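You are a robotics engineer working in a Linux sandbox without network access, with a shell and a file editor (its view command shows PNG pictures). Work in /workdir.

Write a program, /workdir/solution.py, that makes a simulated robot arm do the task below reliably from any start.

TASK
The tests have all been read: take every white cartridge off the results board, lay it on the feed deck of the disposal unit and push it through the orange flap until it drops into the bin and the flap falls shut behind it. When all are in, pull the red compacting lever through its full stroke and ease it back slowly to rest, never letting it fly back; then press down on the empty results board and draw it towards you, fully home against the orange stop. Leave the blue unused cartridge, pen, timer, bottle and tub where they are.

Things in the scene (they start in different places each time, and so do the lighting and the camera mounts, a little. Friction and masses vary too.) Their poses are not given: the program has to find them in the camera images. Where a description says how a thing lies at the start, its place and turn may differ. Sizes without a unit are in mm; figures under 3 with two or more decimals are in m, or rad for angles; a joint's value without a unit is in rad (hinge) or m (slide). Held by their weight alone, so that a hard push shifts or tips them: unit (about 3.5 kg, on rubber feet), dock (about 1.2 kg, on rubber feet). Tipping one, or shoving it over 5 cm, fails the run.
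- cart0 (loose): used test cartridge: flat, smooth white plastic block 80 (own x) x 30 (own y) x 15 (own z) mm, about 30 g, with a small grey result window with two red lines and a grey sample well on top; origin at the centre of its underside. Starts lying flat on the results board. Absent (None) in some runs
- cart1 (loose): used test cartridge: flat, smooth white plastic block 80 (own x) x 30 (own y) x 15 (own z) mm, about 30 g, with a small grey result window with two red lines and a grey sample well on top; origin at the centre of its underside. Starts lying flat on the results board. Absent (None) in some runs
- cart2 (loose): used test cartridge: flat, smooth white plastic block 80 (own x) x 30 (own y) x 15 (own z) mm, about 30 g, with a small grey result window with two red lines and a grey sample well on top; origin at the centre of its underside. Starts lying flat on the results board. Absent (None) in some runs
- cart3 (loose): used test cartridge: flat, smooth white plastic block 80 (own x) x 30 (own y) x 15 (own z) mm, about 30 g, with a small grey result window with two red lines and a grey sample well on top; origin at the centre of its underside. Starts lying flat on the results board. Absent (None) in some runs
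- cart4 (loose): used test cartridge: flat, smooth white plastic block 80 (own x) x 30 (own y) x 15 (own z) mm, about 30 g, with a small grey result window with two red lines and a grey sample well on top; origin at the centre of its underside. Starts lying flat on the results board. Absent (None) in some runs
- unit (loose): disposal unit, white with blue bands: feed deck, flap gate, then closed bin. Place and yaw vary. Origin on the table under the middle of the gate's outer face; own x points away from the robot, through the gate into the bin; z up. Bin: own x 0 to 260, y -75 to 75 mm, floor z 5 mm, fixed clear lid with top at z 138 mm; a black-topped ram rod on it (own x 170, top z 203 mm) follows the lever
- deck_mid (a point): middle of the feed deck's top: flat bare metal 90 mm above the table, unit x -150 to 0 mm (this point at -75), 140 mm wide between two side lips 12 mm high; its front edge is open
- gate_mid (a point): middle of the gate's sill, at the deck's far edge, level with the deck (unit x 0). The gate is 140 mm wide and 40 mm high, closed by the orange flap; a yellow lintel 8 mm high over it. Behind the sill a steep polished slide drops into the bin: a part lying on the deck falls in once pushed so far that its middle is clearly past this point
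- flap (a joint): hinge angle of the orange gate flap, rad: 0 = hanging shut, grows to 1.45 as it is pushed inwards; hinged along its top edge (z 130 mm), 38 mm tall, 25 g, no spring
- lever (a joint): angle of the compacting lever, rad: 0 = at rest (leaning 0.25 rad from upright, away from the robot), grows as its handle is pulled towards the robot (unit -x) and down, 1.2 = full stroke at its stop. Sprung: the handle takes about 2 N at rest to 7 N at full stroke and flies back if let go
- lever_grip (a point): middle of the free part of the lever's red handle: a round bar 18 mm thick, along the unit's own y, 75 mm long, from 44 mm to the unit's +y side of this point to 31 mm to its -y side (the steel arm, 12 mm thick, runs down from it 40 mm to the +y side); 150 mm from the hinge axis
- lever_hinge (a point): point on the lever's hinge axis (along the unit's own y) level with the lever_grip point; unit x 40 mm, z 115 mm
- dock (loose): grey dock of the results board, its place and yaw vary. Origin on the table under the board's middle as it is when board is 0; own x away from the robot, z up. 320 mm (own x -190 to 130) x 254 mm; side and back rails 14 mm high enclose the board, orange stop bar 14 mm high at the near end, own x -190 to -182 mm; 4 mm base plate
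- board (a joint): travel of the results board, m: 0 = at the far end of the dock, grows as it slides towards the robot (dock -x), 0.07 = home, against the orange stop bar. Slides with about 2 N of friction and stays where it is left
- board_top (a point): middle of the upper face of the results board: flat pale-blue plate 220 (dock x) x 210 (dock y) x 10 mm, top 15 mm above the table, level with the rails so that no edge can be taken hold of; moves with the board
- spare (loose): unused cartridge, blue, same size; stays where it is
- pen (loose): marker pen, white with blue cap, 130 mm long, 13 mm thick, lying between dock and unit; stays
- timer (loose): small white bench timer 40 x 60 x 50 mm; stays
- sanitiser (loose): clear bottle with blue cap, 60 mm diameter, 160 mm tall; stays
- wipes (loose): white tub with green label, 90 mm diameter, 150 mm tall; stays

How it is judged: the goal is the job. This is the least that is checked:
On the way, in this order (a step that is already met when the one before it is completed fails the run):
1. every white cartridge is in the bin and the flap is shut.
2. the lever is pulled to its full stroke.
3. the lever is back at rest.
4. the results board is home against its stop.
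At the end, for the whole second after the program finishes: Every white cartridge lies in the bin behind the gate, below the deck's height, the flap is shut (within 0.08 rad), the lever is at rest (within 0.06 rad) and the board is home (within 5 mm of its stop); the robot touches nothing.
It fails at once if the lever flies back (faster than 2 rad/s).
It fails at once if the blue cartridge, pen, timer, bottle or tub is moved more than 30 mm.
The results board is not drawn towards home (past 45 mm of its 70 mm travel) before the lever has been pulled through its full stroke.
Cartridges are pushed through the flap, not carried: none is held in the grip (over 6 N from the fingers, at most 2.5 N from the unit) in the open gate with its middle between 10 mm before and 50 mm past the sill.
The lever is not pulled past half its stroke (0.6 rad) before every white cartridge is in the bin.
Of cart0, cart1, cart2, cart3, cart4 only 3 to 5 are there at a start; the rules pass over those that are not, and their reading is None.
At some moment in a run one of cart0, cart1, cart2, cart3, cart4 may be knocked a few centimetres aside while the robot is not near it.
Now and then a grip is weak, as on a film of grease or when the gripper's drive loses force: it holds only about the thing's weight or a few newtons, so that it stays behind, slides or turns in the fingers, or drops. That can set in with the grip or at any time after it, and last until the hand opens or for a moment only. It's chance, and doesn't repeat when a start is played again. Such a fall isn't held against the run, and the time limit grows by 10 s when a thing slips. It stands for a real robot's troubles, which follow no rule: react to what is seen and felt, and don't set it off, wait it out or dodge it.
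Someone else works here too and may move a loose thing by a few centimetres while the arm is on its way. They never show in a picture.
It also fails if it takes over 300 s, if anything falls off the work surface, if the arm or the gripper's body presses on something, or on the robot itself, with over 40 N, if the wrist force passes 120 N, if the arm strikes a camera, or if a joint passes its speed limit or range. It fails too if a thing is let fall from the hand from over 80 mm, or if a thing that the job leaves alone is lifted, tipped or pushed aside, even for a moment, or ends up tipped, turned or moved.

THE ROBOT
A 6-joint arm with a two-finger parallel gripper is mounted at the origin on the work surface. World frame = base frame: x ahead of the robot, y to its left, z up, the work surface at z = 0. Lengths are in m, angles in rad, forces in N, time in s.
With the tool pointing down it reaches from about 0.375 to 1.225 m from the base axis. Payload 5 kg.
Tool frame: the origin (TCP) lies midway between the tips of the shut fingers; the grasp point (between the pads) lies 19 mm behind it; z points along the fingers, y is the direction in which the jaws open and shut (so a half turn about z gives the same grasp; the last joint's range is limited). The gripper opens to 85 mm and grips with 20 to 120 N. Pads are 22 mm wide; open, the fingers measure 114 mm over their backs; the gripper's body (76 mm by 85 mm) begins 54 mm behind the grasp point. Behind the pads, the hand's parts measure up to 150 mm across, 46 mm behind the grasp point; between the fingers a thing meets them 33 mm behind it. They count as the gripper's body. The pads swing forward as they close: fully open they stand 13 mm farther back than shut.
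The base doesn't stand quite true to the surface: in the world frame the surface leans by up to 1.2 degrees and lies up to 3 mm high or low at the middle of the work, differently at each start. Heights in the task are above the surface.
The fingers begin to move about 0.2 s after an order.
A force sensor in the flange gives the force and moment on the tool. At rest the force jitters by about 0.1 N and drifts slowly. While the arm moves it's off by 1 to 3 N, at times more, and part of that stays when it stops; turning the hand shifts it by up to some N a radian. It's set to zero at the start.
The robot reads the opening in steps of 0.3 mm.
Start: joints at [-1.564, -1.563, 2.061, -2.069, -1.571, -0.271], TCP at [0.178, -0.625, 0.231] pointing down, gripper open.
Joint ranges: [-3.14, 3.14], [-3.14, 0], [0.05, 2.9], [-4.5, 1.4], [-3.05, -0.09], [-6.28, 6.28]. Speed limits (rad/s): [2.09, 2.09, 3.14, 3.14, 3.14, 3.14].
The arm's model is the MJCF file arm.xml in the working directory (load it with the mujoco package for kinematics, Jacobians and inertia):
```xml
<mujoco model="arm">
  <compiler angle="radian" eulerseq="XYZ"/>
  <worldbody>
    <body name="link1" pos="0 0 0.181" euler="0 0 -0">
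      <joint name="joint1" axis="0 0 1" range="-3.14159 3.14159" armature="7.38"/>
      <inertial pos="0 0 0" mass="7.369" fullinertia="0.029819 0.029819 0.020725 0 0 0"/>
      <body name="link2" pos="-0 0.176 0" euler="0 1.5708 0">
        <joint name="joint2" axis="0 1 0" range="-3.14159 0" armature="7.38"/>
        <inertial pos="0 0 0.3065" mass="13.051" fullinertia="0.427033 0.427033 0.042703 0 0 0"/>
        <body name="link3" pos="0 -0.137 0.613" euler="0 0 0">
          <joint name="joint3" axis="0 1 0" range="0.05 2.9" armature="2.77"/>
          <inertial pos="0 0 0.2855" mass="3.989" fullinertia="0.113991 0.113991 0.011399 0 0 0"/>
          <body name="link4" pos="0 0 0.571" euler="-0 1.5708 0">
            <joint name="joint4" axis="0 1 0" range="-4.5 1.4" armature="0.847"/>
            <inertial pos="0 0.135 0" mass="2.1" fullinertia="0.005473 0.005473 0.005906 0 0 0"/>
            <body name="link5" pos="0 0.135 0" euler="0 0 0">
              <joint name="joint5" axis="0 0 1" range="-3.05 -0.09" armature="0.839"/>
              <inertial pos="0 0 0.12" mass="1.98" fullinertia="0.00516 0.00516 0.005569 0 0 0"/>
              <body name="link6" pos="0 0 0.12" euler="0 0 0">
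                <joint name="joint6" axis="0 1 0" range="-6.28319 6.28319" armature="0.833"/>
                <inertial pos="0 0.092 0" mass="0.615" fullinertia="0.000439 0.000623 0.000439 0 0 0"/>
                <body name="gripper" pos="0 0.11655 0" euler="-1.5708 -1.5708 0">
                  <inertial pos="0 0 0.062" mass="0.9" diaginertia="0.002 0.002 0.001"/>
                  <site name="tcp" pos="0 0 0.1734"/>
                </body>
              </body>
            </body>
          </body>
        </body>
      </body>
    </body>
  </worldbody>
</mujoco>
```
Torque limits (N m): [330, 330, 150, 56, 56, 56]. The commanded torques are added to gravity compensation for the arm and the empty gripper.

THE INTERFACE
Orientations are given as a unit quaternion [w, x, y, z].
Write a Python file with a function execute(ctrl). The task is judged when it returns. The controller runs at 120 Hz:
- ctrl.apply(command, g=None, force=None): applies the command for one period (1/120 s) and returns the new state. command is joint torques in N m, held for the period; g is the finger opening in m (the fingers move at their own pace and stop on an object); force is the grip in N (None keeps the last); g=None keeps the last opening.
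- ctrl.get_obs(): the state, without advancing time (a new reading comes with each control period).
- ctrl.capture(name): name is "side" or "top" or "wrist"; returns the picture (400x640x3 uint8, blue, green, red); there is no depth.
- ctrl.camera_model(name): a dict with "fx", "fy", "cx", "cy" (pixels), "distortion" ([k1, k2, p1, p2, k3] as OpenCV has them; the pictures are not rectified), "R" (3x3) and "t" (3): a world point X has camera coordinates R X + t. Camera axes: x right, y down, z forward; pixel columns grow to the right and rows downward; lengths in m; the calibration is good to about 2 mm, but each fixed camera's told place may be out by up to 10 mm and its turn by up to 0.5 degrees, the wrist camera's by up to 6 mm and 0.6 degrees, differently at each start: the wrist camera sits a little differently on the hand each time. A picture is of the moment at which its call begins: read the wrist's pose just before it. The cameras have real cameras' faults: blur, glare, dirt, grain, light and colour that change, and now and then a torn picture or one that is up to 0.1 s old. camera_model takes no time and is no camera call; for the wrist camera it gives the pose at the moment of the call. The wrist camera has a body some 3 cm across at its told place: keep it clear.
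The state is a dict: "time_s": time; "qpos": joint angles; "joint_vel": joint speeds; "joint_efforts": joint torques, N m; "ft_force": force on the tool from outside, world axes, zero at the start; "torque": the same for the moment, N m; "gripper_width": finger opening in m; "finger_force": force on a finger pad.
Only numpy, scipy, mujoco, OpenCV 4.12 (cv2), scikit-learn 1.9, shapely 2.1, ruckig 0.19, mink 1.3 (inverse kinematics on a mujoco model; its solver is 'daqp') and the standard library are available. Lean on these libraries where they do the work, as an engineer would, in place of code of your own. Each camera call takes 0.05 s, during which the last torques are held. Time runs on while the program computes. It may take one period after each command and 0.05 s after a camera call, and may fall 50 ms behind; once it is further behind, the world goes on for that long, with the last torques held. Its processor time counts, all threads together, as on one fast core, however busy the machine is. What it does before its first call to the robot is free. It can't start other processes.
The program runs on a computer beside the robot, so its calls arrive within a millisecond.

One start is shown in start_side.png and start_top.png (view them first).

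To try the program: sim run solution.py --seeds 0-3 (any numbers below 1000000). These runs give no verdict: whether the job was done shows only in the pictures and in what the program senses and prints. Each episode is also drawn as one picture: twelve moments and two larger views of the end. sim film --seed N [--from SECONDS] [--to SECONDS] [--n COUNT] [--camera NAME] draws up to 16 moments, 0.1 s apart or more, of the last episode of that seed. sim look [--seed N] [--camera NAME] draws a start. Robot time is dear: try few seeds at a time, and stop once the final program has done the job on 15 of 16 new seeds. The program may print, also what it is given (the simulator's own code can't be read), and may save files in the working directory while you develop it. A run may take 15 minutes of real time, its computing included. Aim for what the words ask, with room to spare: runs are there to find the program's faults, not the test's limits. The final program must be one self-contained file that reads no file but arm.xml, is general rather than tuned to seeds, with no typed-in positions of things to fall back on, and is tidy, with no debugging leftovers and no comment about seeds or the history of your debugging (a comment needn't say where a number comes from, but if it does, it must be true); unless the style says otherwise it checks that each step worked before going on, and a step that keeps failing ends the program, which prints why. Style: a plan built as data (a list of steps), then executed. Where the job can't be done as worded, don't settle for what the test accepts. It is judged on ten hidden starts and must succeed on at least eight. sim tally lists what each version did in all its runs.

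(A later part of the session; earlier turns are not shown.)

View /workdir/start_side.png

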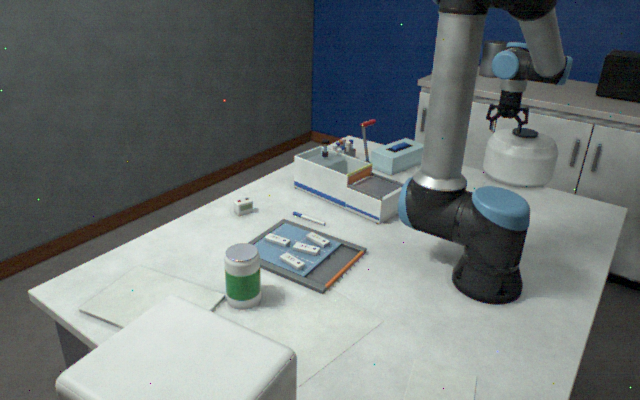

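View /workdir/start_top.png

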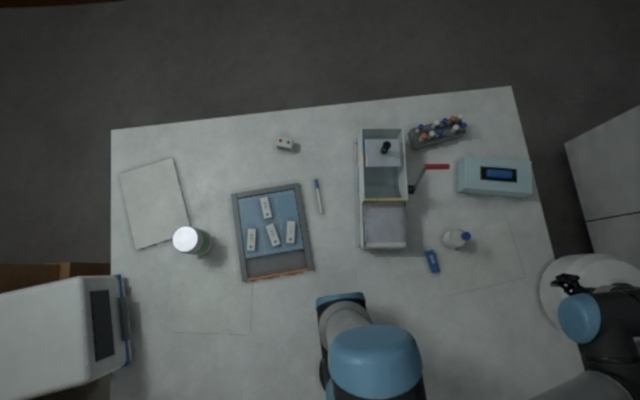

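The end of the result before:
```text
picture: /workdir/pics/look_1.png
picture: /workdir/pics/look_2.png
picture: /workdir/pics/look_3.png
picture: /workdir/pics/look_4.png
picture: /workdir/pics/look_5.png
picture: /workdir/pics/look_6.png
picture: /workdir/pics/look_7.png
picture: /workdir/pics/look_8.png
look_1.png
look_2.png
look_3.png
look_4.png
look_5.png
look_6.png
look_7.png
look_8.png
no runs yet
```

```bash
cd /workdir; python -c "
import cv2,numpy as np
I=[cv2.imread(f'pics/look_{i}.png') for i in range(1,9)]
print([i.shape for i in I])
cv2.imwrite('m.png',np.vstack([np.hstack(I[0:2]),np.hstack(I[2:4]),np.hstack(I[4:6])]))
"
```

View /workdir/m.png

View /workdir/pics/look_7.png

```text
[(400, 640, 3), (400, 640, 3), (400, 640, 3), (400, 640, 3), (400, 640, 3), (400, 640, 3), (400, 640, 3), (400, 640, 3)]
```

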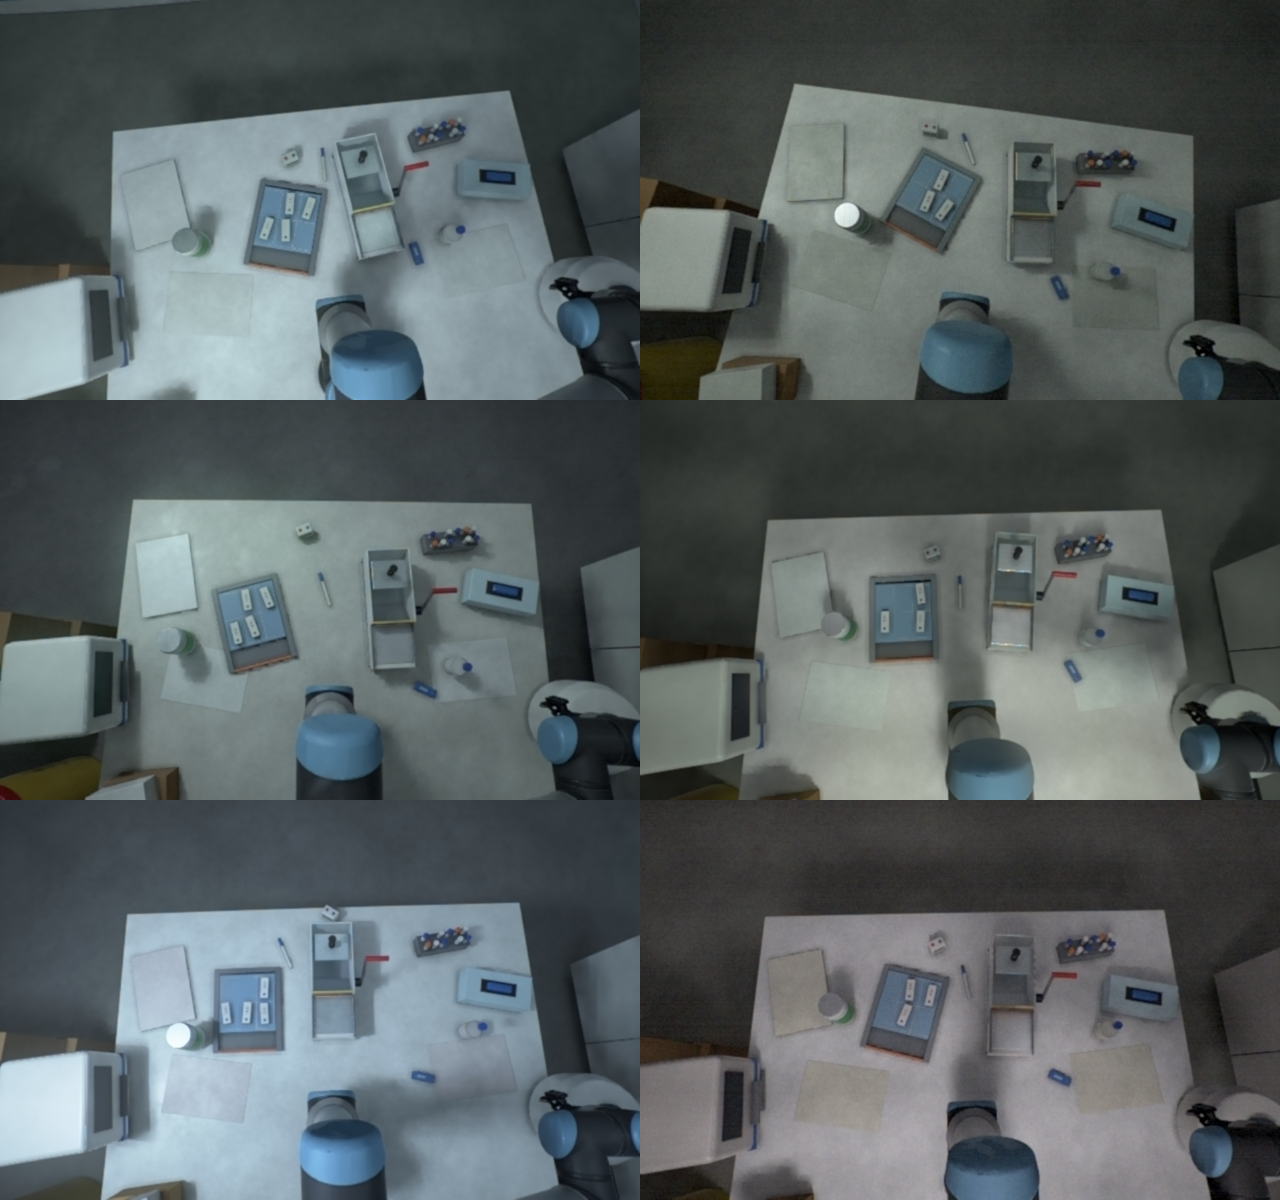

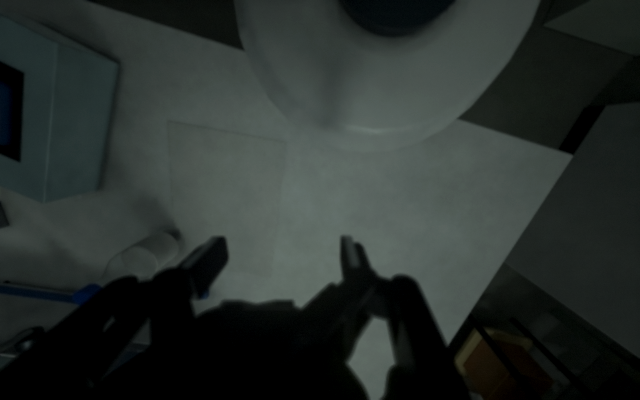

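```bash
cd /workdir; mkdir -p dev data; cat > dev/probe0.py <<'E'
import numpy as np, mujoco, pickle, time, os
def execute(ctrl):
    np.set_printoptions(precision=4,suppress=True)
    m=mujoco.MjModel.from_xml_path('arm.xml'); d=mujoco.MjData(m)
    o=ctrl.get_obs(); print(o, os.getcwd(), __file__)
    d.qpos[:]=o['qpos']; mujoco.mj_kinematics(m,d)
    p=d.site_xpos[0].copy(); R=d.site_xmat[0].reshape(3,3).copy()
    print(p,R)
    out={}
    for n in ['top','side','wrist']:
        c=ctrl.camera_model(n); im=ctrl.capture(n); out[n]=(c,im)
        Rc=np.array(c['R']); C=-Rc.T@np.array(c['t'])
        print(n,{k:c[k] for k in ['fx','fy','cx','cy','distortion']},C,'\n',Rc)
    print('cam in tool',R.T@(C-p),'\n',R.T@Rc.T)
    print(ctrl.get_obs())
    pickle.dump(out,open('data/p0_%d.pkl'%(time.time()*1000%1e8),'wb'))
E
time sim run dev/probe0.py --seeds 0-1; ls data pics
```

```text
seed 0: ran (1.45 s)
  peaks (forces smoothed over 0.04 s; joint_speed as a share of its limit): {'wrist_N': 0.4, 'joint_speed': 0.0}
  printed:
    {'time_s': 0.0, 'qpos': array([-1.564 , -1.5629,  2.062 , -2.0685, -1.5708, -0.271 ]), 'joint_vel': array([ 0.001 , -0.0006, -0.0021, -0.0009, -0.0017, -0.0001]), 'joint_efforts': array([ -0.3367, -41.3525, -41.6799,  -4.1431,  -0.0004,   0.0035]), 'ft_force': array([0., 0., 0.]), 'torque': array([-0.    , -0.0005,  0.0003]), 'finger_force': 0.0, 'gripper_width': 0.085284} /workdir /workdir/dev/probe0.py
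    [ 0.1782 -0.6246  0.2305] [[ 0.2742 -0.9617 -0.    ]
     [-0.9617 -0.2742  0.0014]
     [-0.0014 -0.0004 -1.    ]]
    top {'fx': 352.43333333333334, 'fy': 352.43333333333334, 'cx': 319.5, 'cy': 199.5, 'distortion': array([-0.05,  0.06,  0.  ,  0.  ,  0.  ])} [0.3182 0.0229 1.2993] 
     [[ 0.0192 -0.9998 -0.0078]
     [-0.9769 -0.0171 -0.213 ]
     [ 0.2128  0.0117 -0.977 ]]
    side {'fx': 489.59, 'fy': 489.59, 'cx': 316.41, 'cy': 177.19, 'distortion': array([0., 0., 0., 0., 0.])} [-0.2588  1.2196  0.8466] 
     [[-0.823  -0.568  -0.0102]
     [-0.2379  0.3608 -0.9018]
     [ 0.5158 -0.7398 -0.4321]]
    wrist {'fx': 196.03333333333333, 'fy': 195.86666666666667, 'cx': 321.8, 'cy': 196.42666666666665, 'distortion': array([0., 0., 0., 0., 0.])} [ 0.1749 -0.7067  0.3716] 
     [[-0.9617 -0.274  -0.    ]
     [-0.2608  0.9152  0.3072]
     [-0.0841  0.2954 -0.9517]]
    cam in tool [ 0.0779  0.0257 -0.1412] 
     [[-0.0002 -0.9521 -0.3059]
     [ 1.     -0.0003  0.0002]
     [-0.0003 -0.3059  0.9521]]
    {'time_s': 0.15, 'qpos': array([-1.564 , -1.5629,  2.062 , -2.0685, -1.5708, -0.271 ]), 'joint_vel': array([ 0.0022, -0.0005, -0.0011, -0.0002,  0.0022,  0.0001]), 'joint_efforts': array([ -0.347 , -41.374 , -41.6864,  -4.1375,   0.0181,   0.0082]), 'ft_force': array([-0.0192,  0.0884, -0.0696]), 'torque': array([0.0028, 0.001 , 0.0094]), 'finger_force': 0.0, 'gripper_width': 0.085284}
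seed 1: ran (1.45 s)
  peaks (forces smoothed over 0.04 s; joint_speed as a share of its limit): {'wrist_N': 0.39, 'joint_speed': 0.0}
  printed:
    {'time_s': 0.0, 'qpos': array([-1.564 , -1.5629,  2.062 , -2.0685, -1.5708, -0.271 ]), 'joint_vel': array([-0.0004,  0.0004, -0.0018, -0.0001,  0.0022,  0.0017]), 'joint_efforts': array([  0.7601, -42.2607, -41.4004,  -4.1164,   0.043 ,   0.0082]), 'ft_force': array([0., 0., 0.]), 'torque': array([0.0055, 0.0037, 0.0021]), 'finger_force': 0.0, 'gripper_width': 0.085284} /workdir /workdir/dev/probe0.py
    [ 0.1782 -0.6246  0.2305] [[ 0.2742 -0.9617 -0.    ]
     [-0.9617 -0.2742  0.0014]
     [-0.0014 -0.0004 -1.    ]]
    top {'fx': 352.43333333333334, 'fy': 352.43333333333334, 'cx': 319.5, 'cy': 199.5, 'distortion': array([-0.05,  0.06,  0.  ,  0.  ,  0.  ])} [0.3333 0.061  1.2793] 
     [[-0.1132 -0.9936 -0.0008]
     [-0.9725  0.1109 -0.2048]
     [ 0.2036 -0.0224 -0.9788]]
    side {'fx': 489.59, 'fy': 489.59, 'cx': 316.41, 'cy': 177.19, 'distortion': array([0., 0., 0., 0., 0.])} [-0.2287  1.2269  0.8386] 
     [[-0.8324 -0.554   0.0136]
     [-0.2451  0.3461 -0.9056]
     [ 0.497  -0.7571 -0.4239]]
    wrist {'fx': 196.03333333333333, 'fy': 195.86666666666667, 'cx': 321.8, 'cy': 196.42666666666665, 'distortion': array([0., 0., 0., 0., 0.])} [ 0.1749 -0.7067  0.3716] 
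     [[-0.9617 -0.274  -0.    ]
     [-0.2608  0.9152  0.3072]
     [-0.0841  0.2954 -0.9517]]
    cam in tool [ 0.0779  0.0257 -0.1412] 
     [[-0.0002 -0.9521 -0.3059]
     [ 1.     -0.0003  0.0002]
     [-0.0003 -0.3059  0.9521]]
    {'time_s': 0.15, 'qpos': array([-1.564 , -1.5629,  2.062 , -2.0685, -1.5708, -0.271 ]), 'joint_vel': array([-0.0022, -0.0021, -0.0006, -0.001 ,  0.0008,  0.002 ]), 'joint_efforts': array([  0.7624, -42.2754, -41.4038,  -4.1011,   0.0381,  -0.0006]), 'ft_force': array([0.0792, 0.0287, 0.0358]), 'torque': array([ 0.0032,  0.0012, -0.0078]), 'finger_force': 0.0, 'gripper_width': 0.085284}
2 run
data:
p0_15803769.pkl
p0_15804441.pkl

pics:
look_1.png
look_2.png
look_3.png
look_4.png
look_5.png
look_6.png
look_7.png
look_8.png

real	0m3.869s
user	0m0.042s
sys	0m0.004s
```

```bash
cd /workdir; cat > dev/arm0.py <<'E'
import time
import mink, mujoco, numpy as np, ruckig
from scipy.spatial.transform import Rotation
DT=1/120
def rot(axis,a): return Rotation.from_euler(axis,a).as_matrix()
def hand(yaw,tilt=0.0):
    return rot('z',yaw)@rot('y',-tilt)@np.diag([-1.,1,-1])
def profile(v,a):
    inp=ruckig.InputParameter(1); inp.current_position=[0.]; inp.target_position=[1.]
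    inp.max_velocity=[v]; inp.max_acceleration=[a]; inp.max_jerk=[8*a]
    tr=ruckig.Trajectory(1); ruckig.Ruckig(1).calculate(inp,tr)
    for t in np.arange(DT,tr.duration+DT,DT): yield tr.at_time(min(t,tr.duration))[0][0]
class Arm:
    def __init__(s,ctrl):
        s.m=mujoco.MjModel.from_xml_path('arm.xml'); s.d=mujoco.MjData(s.m)
        s.cfg=mink.Configuration(s.m); s.task=mink.FrameTask('tcp','site',1.0,0.3)
        s.ctrl=ctrl; s.obs=ctrl.get_obs(); s.q=s.obs['qpos'].copy(); s.v=np.zeros(6); s.I=np.zeros(6)
        s.M=np.zeros((6,6)); s.log=[]; s.g=None; s.f=None; s.w=25.
        s.p,s.R=s.pose()
    def pose(s):
        s.d.qpos[:]=s.obs['qpos']; mujoco.mj_kinematics(s.m,s.d)
        return s.d.site_xpos[0].copy(), s.d.site_xmat[0].reshape(3,3).copy()
    def ik(s,p,R,n=2):
        s.cfg.update(s.q); s.task.set_target(mink.SE3.from_rotation_and_translation(mink.SO3.from_matrix(R),p))
        for _ in range(n): s.cfg.integrate_inplace(mink.solve_ik(s.cfg,[s.task],1.0,'daqp',1e-9),1.0)
        return s.cfg.q.copy()
    def tick(s,q=None):
        q=s.q if q is None else q
        v=(q-s.q)/DT; a=(v-s.v)/DT
        e=s.q-s.obs['qpos']; ev=(v+s.v)/2-s.obs['joint_vel']
        s.d.qpos[:]=s.obs['qpos']; s.d.qvel[:]=v; s.m.opt.gravity[:]=0; mujoco.mj_forward(s.m,s.d)
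        s.I+=e*DT; w=s.w
        acc=a+w*w*e+1.6*w*ev+w**3*0.2*s.I
        tau=np.zeros(6); mujoco.mj_mulM(s.m,s.d,tau,acc); tau+=s.d.qfrc_bias
        o=s.obs
        s.log.append(np.r_[o['time_s'],s.q,o['qpos'],o['joint_vel'],tau,o['ft_force'],o['gripper_width'],o['finger_force'],s.d.site_xpos[0],s.p])
        s.q,s.v=q,v
        s.obs=s.ctrl.apply(tau,s.g,s.f)
    def wait(s,t):
        for _ in range(round(t/DT)): s.tick()
    def move(s,p,R=None,speed=0.4,stop=None):
        p=np.array(p,float);p0,R0=s.p,s.R; R=R0 if R is None else R
        r=Rotation.from_matrix(R@R0.T).as_rotvec(); L=max(np.linalg.norm(p-p0),1e-4); A=max(np.linalg.norm(r),1e-4)
        for u in profile(min(speed/L,1.5/A),min(1.2/L,4/A)):
            s.p=p0+u*(p-p0); s.R=Rotation.from_rotvec(u*r).as_matrix()@R0
            s.tick(s.ik(s.p,s.R))
            if stop and stop(): return True
        return False
E
cat dev/arm0.py > dev/probe1.py; cat >> dev/probe1.py <<'E'
import pickle
def execute(ctrl):
    a=Arm(ctrl); shots=[]
    def snap(n):
        a.wait(0.25); c=ctrl.camera_model(n); P=a.pose(); shots.append((n,c,P,ctrl.capture(n)))
    snap('top');snap('side')
    a.move(a.p+[0,0,0.15])
    a.move([0.52,-0.17,0.36],hand(np.pi/2)); snap('wrist')
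    a.move([0.50,-0.15,0.32],hand(0)); snap('wrist')
    a.move([0.55,0.12,0.32],hand(-np.pi/2)); snap('wrist')
    a.move([0.55,0.17,0.20],hand(-np.pi/2)); snap('wrist'); snap('top'); snap('side')
    a.g=0.0
    a.move([0.62,0.2,0.20],hand(0)); snap('wrist')
    print(a.obs['qpos'])
    pickle.dump((shots,np.array(a.log)),open('data/p1_%d.pkl'%(abs(shots[0][1]['t'][0])*1e6),'wb'))
    print('file',int(abs(shots[0][1]['t'][0])*1e6))
E
time sim run dev/probe1.py --seeds 0-2; ls data pics
```

```text
seed 0: ran (12.18 s)
  peaks (forces smoothed over 0.04 s; joint_speed as a share of its limit): {'wrist_N': 1.84, 'joint_speed': 0.64}
  printed:
    [ 0.04165112 -1.53126452  2.09189347 -2.13135684 -1.57081988  3.18311682]
    file 26923
seed 1: ran (12.18 s)
  peaks (forces smoothed over 0.04 s; joint_speed as a share of its limit): {'wrist_N': 1.85, 'joint_speed': 0.64}
  printed:
    [ 0.04166595 -1.53132752  2.09186438 -2.13129983 -1.57083929  3.18309818]
    file 99345
seed 2: ran (12.18 s)
  peaks (forces smoothed over 0.04 s; joint_speed as a share of its limit): {'wrist_N': 1.86, 'joint_speed': 0.64}
  printed:
    [ 0.04167067 -1.53131848  2.09187616 -2.13140476 -1.57081918  3.18310003]
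    file 12856
seed 0 drawn, picture: /workdir/pics/film_5_0.png
seed 1 drawn, picture: /workdir/pics/film_5_1.png
seed 2 drawn, picture: /workdir/pics/film_5_2.png
3 run
data:
p0_15803769.pkl
p0_15804441.pkl
p1_12856.pkl
p1_26923.pkl
p1_99345.pkl

pics:
film_5_0.png
film_5_1.png
film_5_2.png
look_1.png
look_2.png
look_3.png
look_4.png
look_5.png
look_6.png
look_7.png
look_8.png

real	0m20.024s
user	0m0.035s
sys	0m0.010s
```

```bash
cd /workdir; python -c "
import cv2,numpy as np,pickle
np.set_printoptions(precision=4,suppress=True,linewidth=160)
for k,f in enumerate([26923,99345,12856]):
    s,L=pickle.load(open(f'data/p1_{f}.pkl','rb'))
    I=[x[3] for x in s]
    cv2.imwrite(f'm{k}.png',np.vstack([np.hstack(I[2:4]),np.hstack(I[4:6]),np.hstack([I[6],I[8]])]))
    e=L[:,1:7]-L[:,7:13]; print(abs(e).max(0)*1e3,e.std(0)*1e3,np.unique(np.round(np.diff(L[:,0]),3),return_counts=True))
print(L[::40][:,[0,25,26,27,28,29]])
"; python -c "import matplotlib"
```

View /workdir/m0.png

View /workdir/m2.png

```text
[0.2733 0.2088 0.1988 0.267  0.1796 0.5728] [0.0639 0.0399 0.0466 0.0791 0.0314 0.2257] (array([0.008, 0.058]), array([1243,    8]))
[0.2423 0.2576 0.2646 0.2807 0.2397 0.606 ] [0.0602 0.0384 0.0431 0.0813 0.0382 0.2262] (array([0.008, 0.058]), array([1243,    8]))
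[0.2549 0.1496 0.2605 0.2557 0.2605 0.6036] [0.0623 0.0315 0.0466 0.0783 0.0449 0.2258] (array([0.008, 0.058]), array([1243,    8]))
[[ 0.      0.      0.      0.      0.0853  0.    ]
 [ 0.3833 -0.1981 -0.1799  0.0333  0.0853  0.    ]
 [ 0.7667  0.2134 -0.7286 -2.6569  0.0853  0.    ]
 [ 1.1     0.2808 -0.368   1.1776  0.0853  0.    ]
 [ 1.4333  0.4505 -0.2848 -0.459   0.0853  0.    ]
 [ 1.7667 -0.7194 -2.4777 -0.7274  0.0853  0.    ]
 [ 2.1     0.4022 -0.2424 -0.5524  0.0853  0.    ]
 [ 2.4333 -1.058  -0.3474  0.1849  0.0853  0.    ]
 [ 2.7667 -0.4028  0.7501 -1.5671  0.0853  0.    ]
 [ 3.1     1.032   1.2304 -0.6096  0.0853  0.    ]
 [ 3.4333 -0.0556 -0.6659  0.0373  0.0853  0.    ]
 [ 3.8167 -0.4143 -0.4127  0.8178  0.0853  0.    ]
 [ 4.15   -1.331  -0.5624  0.2505  0.0853  0.    ]
 [ 4.4833 -1.7815 -0.2759  0.715   0.0853  0.    ]
 [ 4.8167 -0.8843  0.1692 -0.0239  0.0853  0.    ]
 [ 5.15   -1.6869 -0.7546  0.1441  0.0853  0.    ]
 [ 5.5333 -2.0668 -0.8992  0.3406  0.0853  0.    ]
 [ 5.8667 -2.6733 -3.6578  0.0118  0.0853  0.    ]
 [ 6.2    -1.5184  0.7485 -0.5657  0.0853  0.    ]
 [ 6.5333  0.3361 -0.1485  0.0005  0.0853  0.    ]
 [ 6.8667 -1.2894  2.0237  0.6482  0.0853  0.    ]
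 [ 7.2    -2.0265  0.6232  0.2601  0.0853  0.    ]
 [ 7.5833 -1.2248  0.01    2.7564  0.0853  0.    ]
 [ 7.9167 -2.0723  1.3043 -1.1082  0.0853  0.    ]
 [ 8.25   -1.9906  1.4052  0.5946  0.0853  0.    ]
 [ 8.6333 -1.8989  1.0082  0.2978  0.0853  0.    ]
 [ 9.0667 -1.7929  0.802   0.1276  0.0853  0.    ]
 [ 9.4    -2.3847  1.1497  0.5656  0.064   0.    ]
 [ 9.7333 -2.0331 -0.6715 -0.478   0.0124  0.    ]
 [10.0667 -2.3509 -0.7317  1.1619  0.      0.    ]
 [10.4    -2.1509 -0.4286 -0.1293  0.      0.    ]
 [10.7333 -2.2645 -0.4401 -0.0684  0.      0.    ]]
Traceback (most recent call last):
  File "<string>", line 1, in <module>
    import matplotlib
ModuleNotFoundError: No module named 'matplotlib'
```

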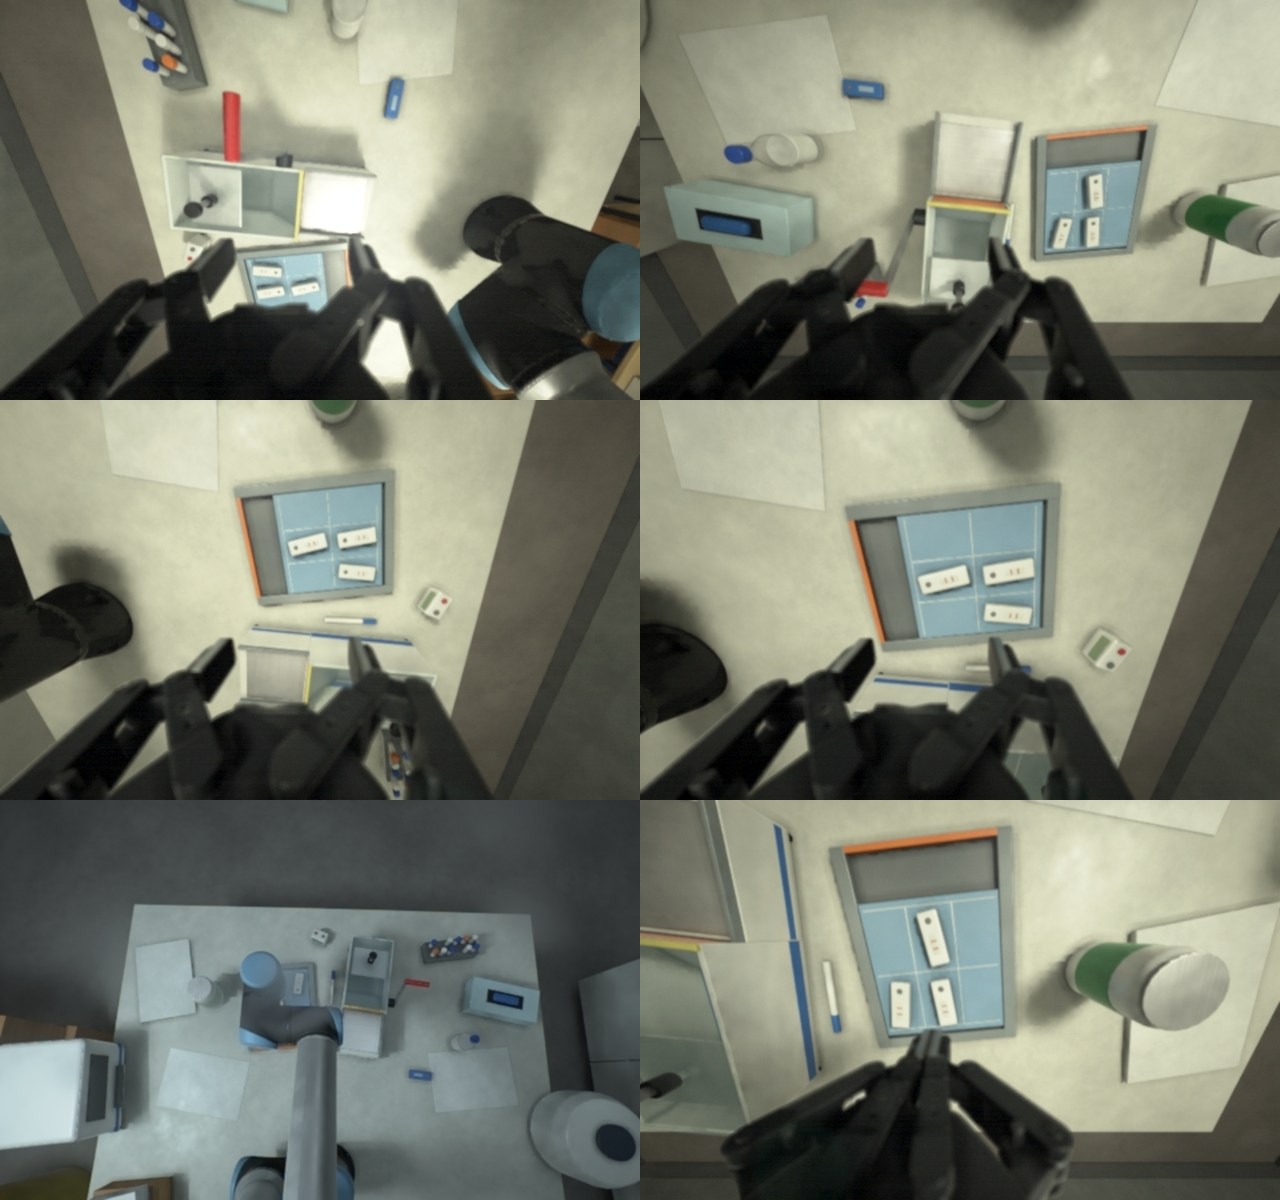

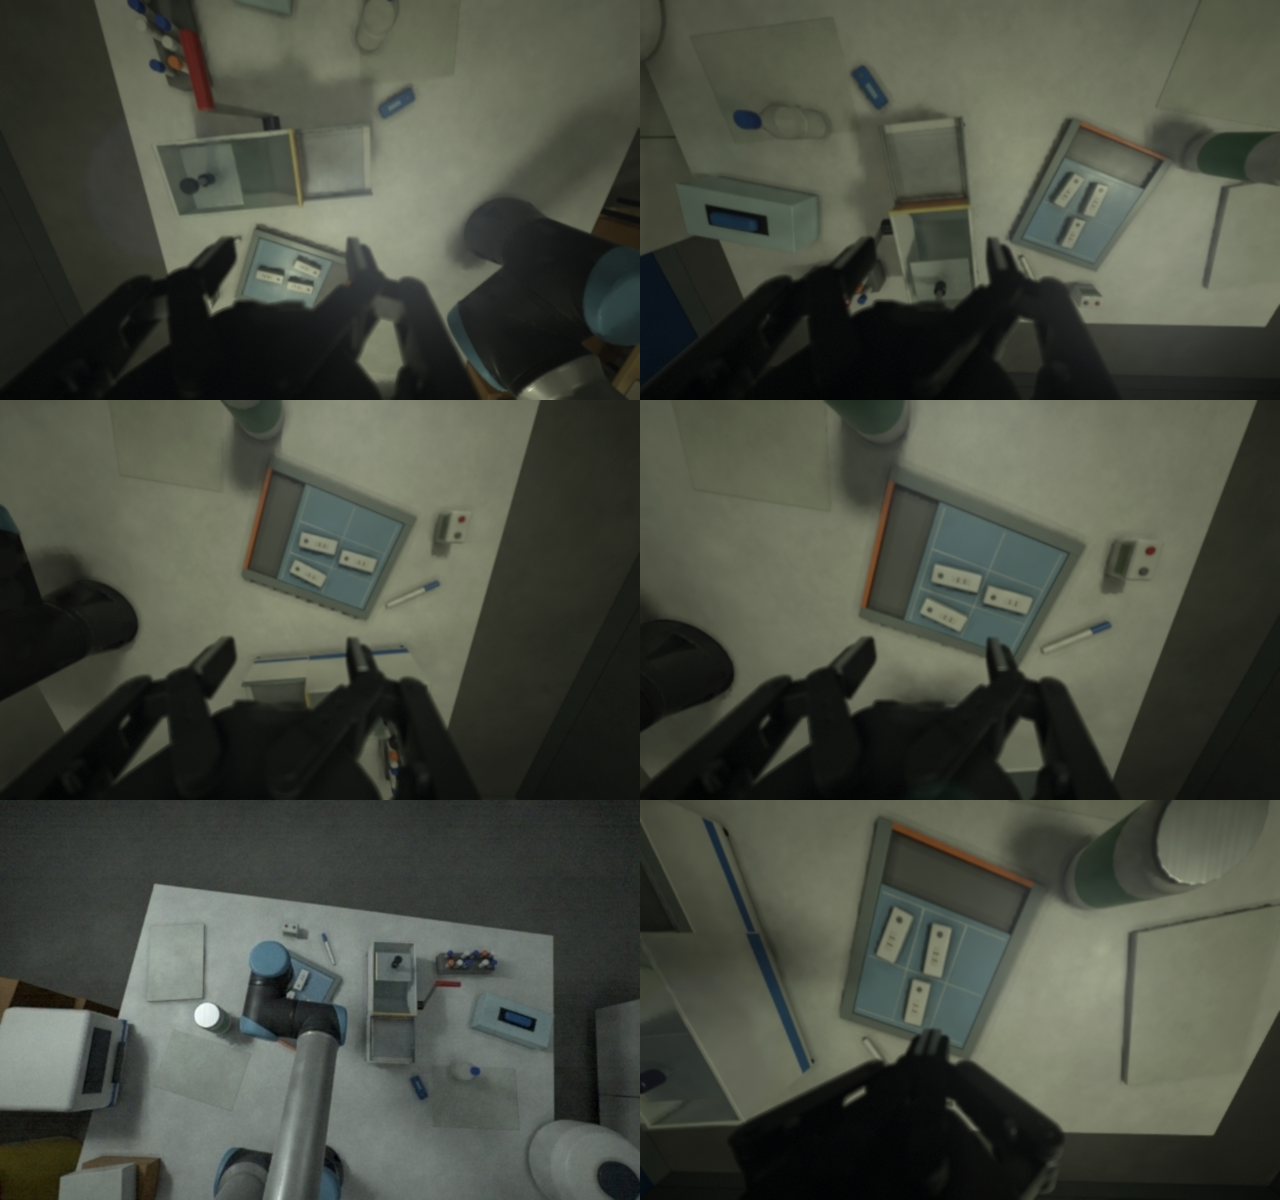

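```bash
cd /workdir; cat > dev/col.py <<'E'
import cv2,numpy as np,pickle
rows=[]
def ch(im):
    f=cv2.GaussianBlur(im.astype(np.float32),(0,0),0.7)
    px=f[::4,::4].reshape(-1,3); y=px.sum(1); lo,hi=np.percentile(y,[65,92])
    w=np.median(px[(y>=lo)&(y<=hi)],0); print(w)
    b,g,r=cv2.split(np.log(f/w+0.06))
    return f/w,b-r,np.minimum(r-g,2*(g-b)),(g-b)-np.abs(r-g),r-g-np.abs(g-b)
for k,f in enumerate([26923,99345,12856]):
    s,L=pickle.load(open(f'data/p1_{f}.pkl','rb'))
    for i,sl in((0,np.s_[90:300,190:510]),(3,np.s_[90:300,200:520])):
        c=ch(s[i][3])
        rows.append(np.hstack([np.clip(c[0][sl]*200,0,255)]+[np.repeat(np.clip(x[sl]*255/0.7,0,255)[...,None],3,2) for x in c[1:]]))
cv2.imwrite('m.png',np.vstack(rows).astype(np.uint8))
s,L=pickle.load(open(f'data/p1_26923.pkl','rb'))
z=lambda a:cv2.resize(a,(1200,int(1200*a.shape[0]/a.shape[1])),interpolation=cv2.INTER_CUBIC)
cv2.imwrite('m1.png',np.vstack([z(s[2][3][80:250,140:400]),z(s[1][3][100:240,240:460])]))
E
python dev/col.py
```

View /workdir/m.png

View /workdir/m1.png

```text
[147.88924 147.66248 131.50542]
[163.70175 191.80948 190.79556]
[169.8759  163.44614 145.4265 ]
[85.86383 91.09685 80.5826 ]
[115.46737 119.67235 111.44939]
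[ 93.9442  112.63736 108.76532]
```

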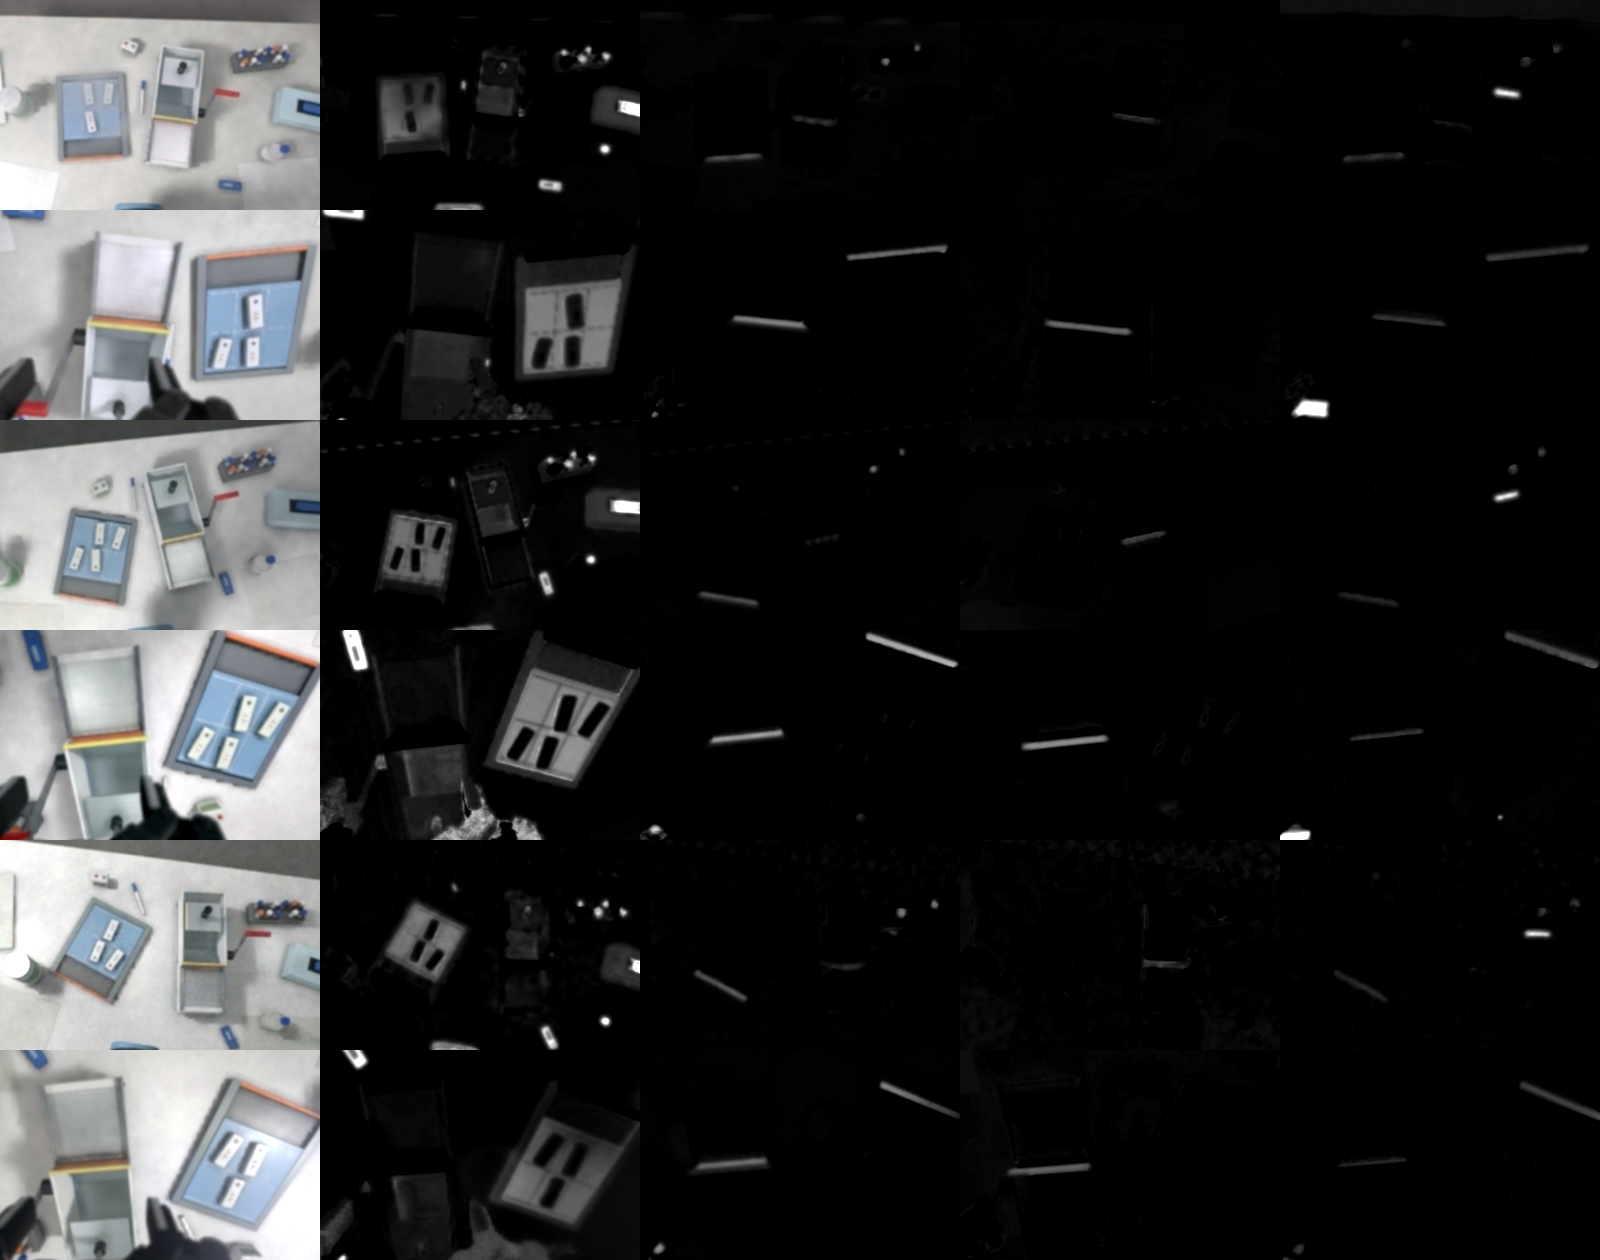

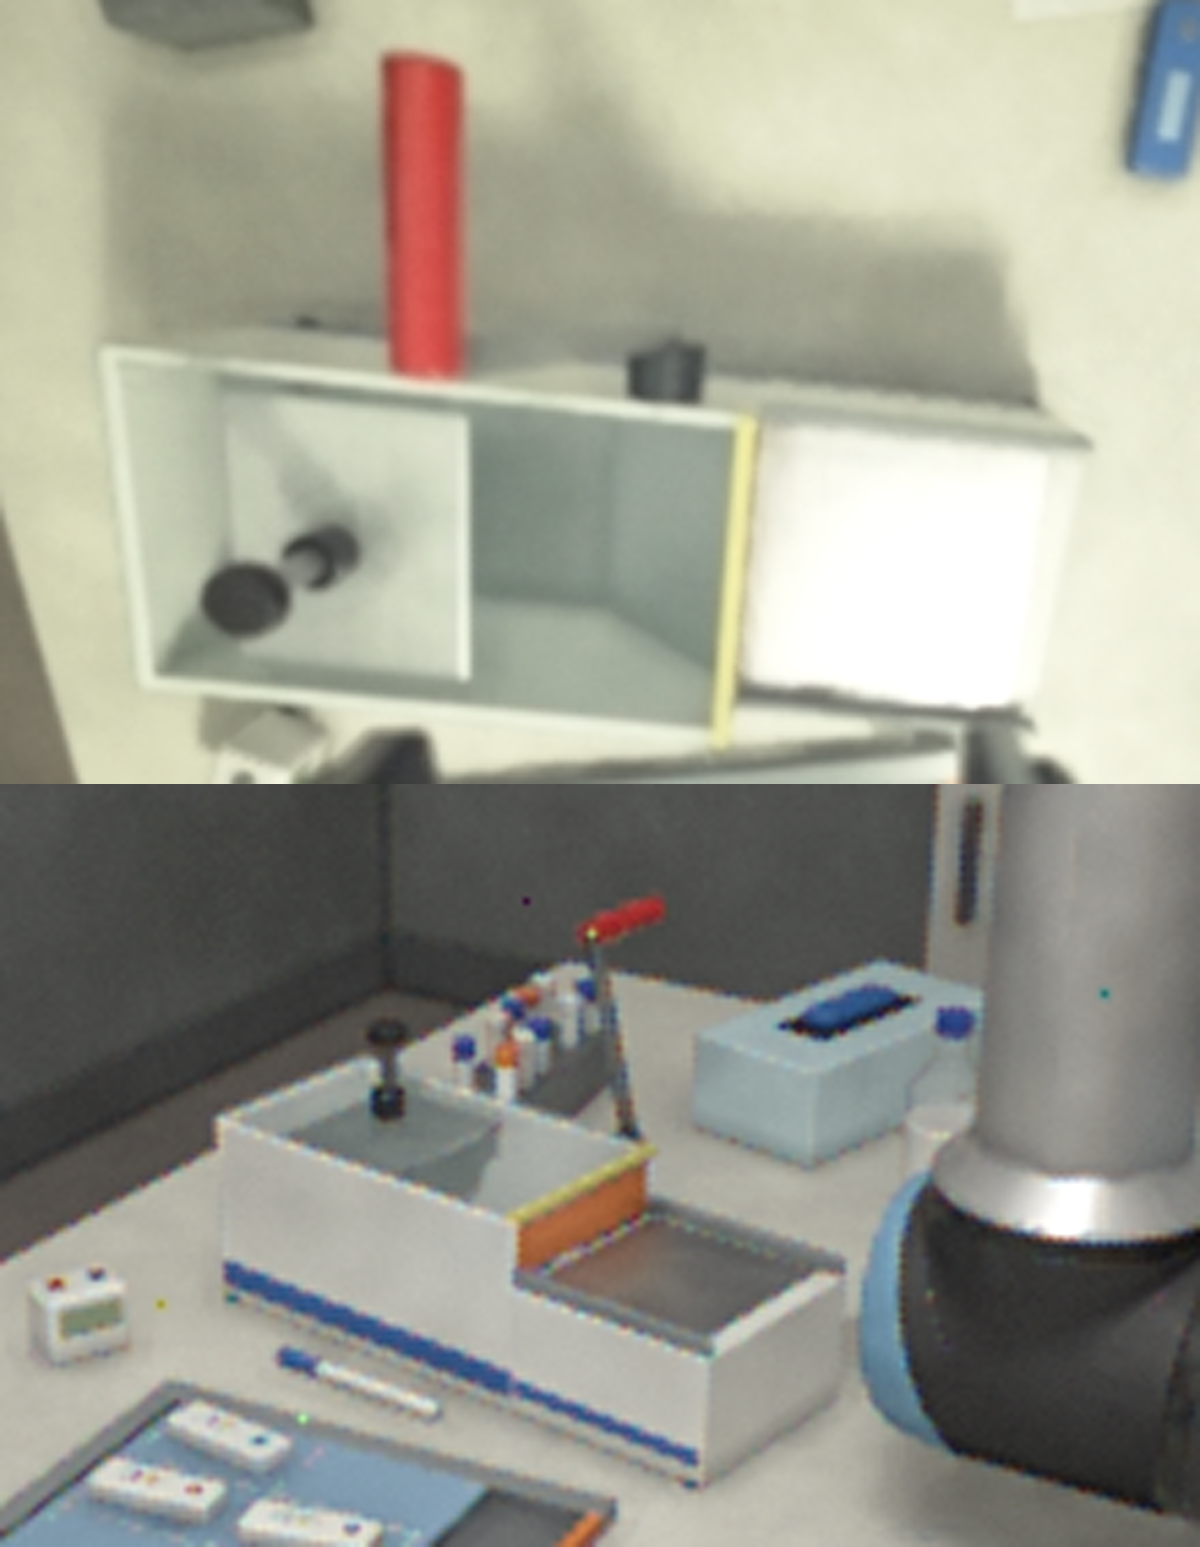

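```bash
cd /workdir; cat > dev/vis0.py <<'E'
from typing import NamedTuple
import cv2, numpy as np
from scipy.optimize import least_squares
class Place(NamedTuple):
    x: float
    y: float
    yaw: float
    z: float = 0.0
    def at(self, x, y, z=0.0):
        c, s = np.cos(self.yaw), np.sin(self.yaw)
        return np.stack(np.broadcast_arrays(self.x + c * x - s * y, self.y + s * x + c * y, self.z + z), -1)
    def shifted(self, x, y, turn=0.0):
        return Place(*self.at(x, y)[:2], self.yaw + turn, self.z)
    def local(self, p):
        c, s = np.cos(self.yaw), np.sin(self.yaw)
        dx, dy = p[0] - self.x, p[1] - self.y
        return np.array([c * dx + s * dy, c * dy - s * dx])
class Mark(NamedTuple):
    colour: str; x: float; y: float; z: float; length: float; width: float
class Shot:
    def __init__(self, image, c):
        self.K=np.array([[c['fx'],0,c['cx']],[0,c['fy'],c['cy']],[0,0,1]]); self.R=np.array(c['R']); self.t=np.array(c['t'])
        if np.any(c['distortion']): image=cv2.undistort(image,self.K,np.array(c['distortion']))
        self.image=image
        f=cv2.GaussianBlur(image.astype(np.float32),(0,0),0.6)
        px=f[::4,::4].reshape(-1,3); y=px.sum(1); lo,hi=np.percentile(y,[65,92])
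        w=np.median(px[(y>=lo)&(y<=hi)],0)
        b,g,r=cv2.split(np.log(f/w+0.06))
        self.ch=dict(blue=b-r,orange=np.minimum(r-g,2*(g-b)),yellow=g-b-np.abs(r-g),red=r-g-np.abs(g-b),white=r,warm=r-b)
    def project(self,P):
        q=(P@self.R.T+self.t)@self.K.T
        return q[...,:2]/q[...,2:]
    def sample(self,colour,P):
        return cv2.remap(self.ch[colour],self.project(P).astype(np.float32),None,cv2.INTER_LINEAR,borderMode=cv2.BORDER_REPLICATE)
    def plan(self,colour,place,z,n,res):
        o=place.at(-n*res,-n*res,z); p=place.at(0,0)
        H=self.K@np.column_stack([self.R@(place.at(0,res)-p),self.R@(place.at(res,0)-p),self.R@o+self.t])
        return cv2.warpPerspective(self.ch[colour] if colour else self.image,H,(2*n+1,2*n+1),flags=cv2.INTER_LINEAR|cv2.WARP_INVERSE_MAP)
def search(shot,marks,around,reach,turns,res):
    best=(0,None); n=round((reach+0.14)/res); k=round(0.14/res)
    for t in turns:
        fr=around.shifted(0,0,t); score=1
        for m in marks:
            im=np.clip(shot.plan(m.colour,fr.shifted(m.x,m.y),m.z,n,res),-0.05,0.6)
            a=[round(s/res/2)*2+1 for s in (m.width,m.length)]; g=2*round(0.016/res); b=[a[0]+g,a[1]+g]
            i,o=(cv2.boxFilter(im,-1,s,normalize=False) for s in (a,b))
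            score=score*np.maximum(i/np.prod(a)-(o-i)/(np.prod(b)-np.prod(a)),0)[k:-k,k:-k]
        i,j=np.unravel_index(score.argmax(),score.shape); s=score[i,j]**(1/len(marks))
        if s>best[0]: best=(s,fr.shifted((i+k-n)*res,(j+k-n)*res))
    return best
def outline(shot,m,place,reach):
    c=place.shifted(m.x,m.y); pts=[];nrm=[]; step=0.0005
    d=np.arange(-reach,reach+step/2,step)
    for nx,ny in ((1,0),(-1,0),(0,1),(0,-1)):
        half,span=(m.length/2,m.width/2) if nx else (m.width/2,m.length/2)
        s=np.linspace(-1,1,max(5,round(span/0.003)))[:,None]*max(span-0.008,0.3*span)
        P=c.at(nx*(half+d)+abs(ny)*s,ny*(half+d)+abs(nx)*s,m.z)
        v=cv2.GaussianBlur(shot.sample(m.colour,P),(0,0),2,sigmaY=0.8,borderType=cv2.BORDER_REPLICATE)
        k=np.gradient(v,axis=1).argmin(1)
        pts.append(P[np.arange(len(k)),k]); nrm+= [(nx,ny)]*len(k)
    return np.vstack(pts),np.array(nrm)
def refine(shot,m,place):
    for reach in (0.012,0.005):
        P,N=outline(shot,m,place,reach)
        def res(v):
            return ((place.shifted(*v[:3]).local(P.T).T-[m.x,m.y])*N).sum(1)-abs(N)@v[3:]/2
        r=least_squares(res,[0,0,0,m.length,m.width],loss='soft_l1',f_scale=0.0005)
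        place=place.shifted(*r.x[:3]); m=m._replace(length=r.x[3],width=r.x[4])
    return place,r.x[3:],np.mean(abs(r.fun)<0.0015)
E
cat > dev/t0.py <<'E'
import sys,pickle,time; sys.path.insert(0,'dev')
from vis0 import *
np.set_printoptions(precision=4,suppress=True,linewidth=160)
B=Mark('blue',0,0,.015,.22,.21);S=Mark('orange',-.186,0,.014,.008,.22);L=Mark('yellow',.003,0,.138,.01,.15);H=Mark('red',.077,-.125,.26,.018,.075)
for f in [26923,99345,12856]:
    s,_=pickle.load(open(f'data/p1_{f}.pkl','rb'))
    sh=[Shot(x[3],x[1]) for x in s]
    t=time.time()
    sd,d=search(sh[0],[B,S],Place(.7,0,0),.5,np.arange(-.9,.91,.06),.005)
    su,u=search(sh[0],[L,H],Place(.7,0,0),.5,np.arange(-.9,.91,.06),.005)
    print(f,sd,np.array(d),su,np.array(u),time.time()-t)
    for i in (3,4,5,8):
        a,p=search(sh[i],[B,S],d,.06,np.arange(-.2,.21,.03),.003); r=refine(sh[i],B,p); r2=refine(sh[i],S,p); print(' board',i,a,np.array(r[0]),*r[1:],'stop',r[0].local(r2[0]),*r2[1:])
    for i in (2,3):
        a,p=search(sh[i],[L],u,.06,np.arange(-.2,.21,.03),.002); r=refine(sh[i],L,p); print(' lintel',i,a,np.array(r[0]),*r[1:])
        if i==2:
            a,p=search(sh[i],[H],r[0],.03,[0],.002);h=refine(sh[i],H,p);print('  handle',r[0].local(h[0]),*h[1:])
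E
python dev/t0.py
```

```text
26923 0.09640029682734598 [0.6016 0.1896 0.12   0.    ] 0.18268772199143676 [ 0.5393 -0.1216 -0.12    0.    ] 0.23317909240722656
 board 3 0.17634654523169463 [0.6005 0.1855 0.0982 0.    ] [0.2287 0.2155] 0.9797297297297297 stop [ 0.0048 -0.0002] [0.0116 0.2162] 0.975609756097561
 board 4 0.19880334087120083 [0.5957 0.1788 0.0983 0.    ] [0.2288 0.2151] 1.0 stop [0.0048 0.0016] [0.0135 0.2145] 1.0
 board 5 0.21905225148145258 [0.5968 0.1785 0.0988 0.    ] [0.2283 0.2155] 1.0 stop [0.0044 0.0009] [0.0132 0.2164] 1.0
 board 8 0.2346245229322084 [0.6015 0.1841 0.0978 0.    ] [0.2285 0.2163] 0.9662162162162162 stop [0.0035 0.0007] [0.0117 0.217 ] 1.0
 lintel 2 0.1530293454044604 [ 0.5388 -0.1047 -0.117   0.    ] [0.0116 0.1617] 1.0
  handle [ 0.0013 -0.0153] [0.0179 0.076 ] 1.0
 lintel 3 0.2471626923124069 [ 0.5429 -0.1134 -0.1172  0.    ] [0.0129 0.1512] 1.0
99345 0.10063561546573332 [ 0.5433  0.1532 -0.3     0.    ] 0.19670764201836485 [ 0.5257 -0.1419  0.12    0.    ] 0.19231438636779785
 board 3 0.20111703257971583 [ 0.5481  0.1415 -0.2782  0.    ] [0.2289 0.2154] 0.9932432432432432 stop [0.007  0.0007] [0.0114 0.2118] 0.9875
 board 4 0.18978607210054294 [ 0.541   0.1411 -0.2749  0.    ] [0.2287 0.2166] 0.9932432432432432 stop [ 0.0063 -0.0006] [0.0128 0.2163] 1.0
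 board 5 0.21282998896082506 [ 0.5412  0.1416 -0.2724  0.    ] [0.2281 0.2163] 0.9594594594594594 stop [ 0.0063 -0.0021] [0.0128 0.2168] 1.0
 board 8 0.17122145407340006 [ 0.5491  0.1416 -0.2723  0.    ] [0.227  0.2152] 1.0 stop [ 0.0056 -0.001 ] [0.012  0.2136] 0.6585365853658537
 lintel 2 0.2677280617998792 [ 0.534  -0.1484  0.1085  0.    ] [0.0116 0.1483] 1.0
  handle [ 0.0033 -0.0097] [0.0175 0.0771] 1.0
 lintel 3 0.3348856763185066 [ 0.5333 -0.1555  0.113   0.    ] [0.0133 0.1503] 1.0
12856 0.13195681419551103 [ 0.613   0.1663 -0.36    0.    ] 0.17364645822315194 [ 0.5511 -0.1893  0.06    0.    ] 0.15698647499084473
 board 3 0.1341594432442827 [ 0.6128  0.1658 -0.3573  0.    ] [0.224  0.2167] 0.9863013698630136 stop [0.0006 0.0017] [0.0118 0.2156] 0.975609756097561
 board 4 0.2104864175892945 [ 0.6091  0.1576 -0.3583  0.    ] [0.2243 0.2127] 1.0 stop [0.0026 0.0024] [0.0122 0.2124] 0.9875
 board 5 0.23212249648564337 [ 0.6087  0.158  -0.3568  0.    ] [0.2238 0.2115] 0.9444444444444444 stop [0.0024 0.0021] [0.0115 0.2126] 1.0
 board 8 0.23492012247866198 [ 0.6105  0.1664 -0.3554  0.    ] [0.2224 0.2117] 0.9444444444444444 stop [0.0023 0.0011] [0.0107 0.2135] 1.0
 lintel 2 0.13414112225534303 [ 0.5416 -0.1836  0.0903  0.    ] [0.0124 0.1501] 1.0
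  handle [-0.002  -0.0101] [0.0179 0.0749] 1.0
 lintel 3 0.21537477744532427 [ 0.547  -0.1845  0.0846  0.    ] [0.0142 0.146 ] 0.9137931034482759
```

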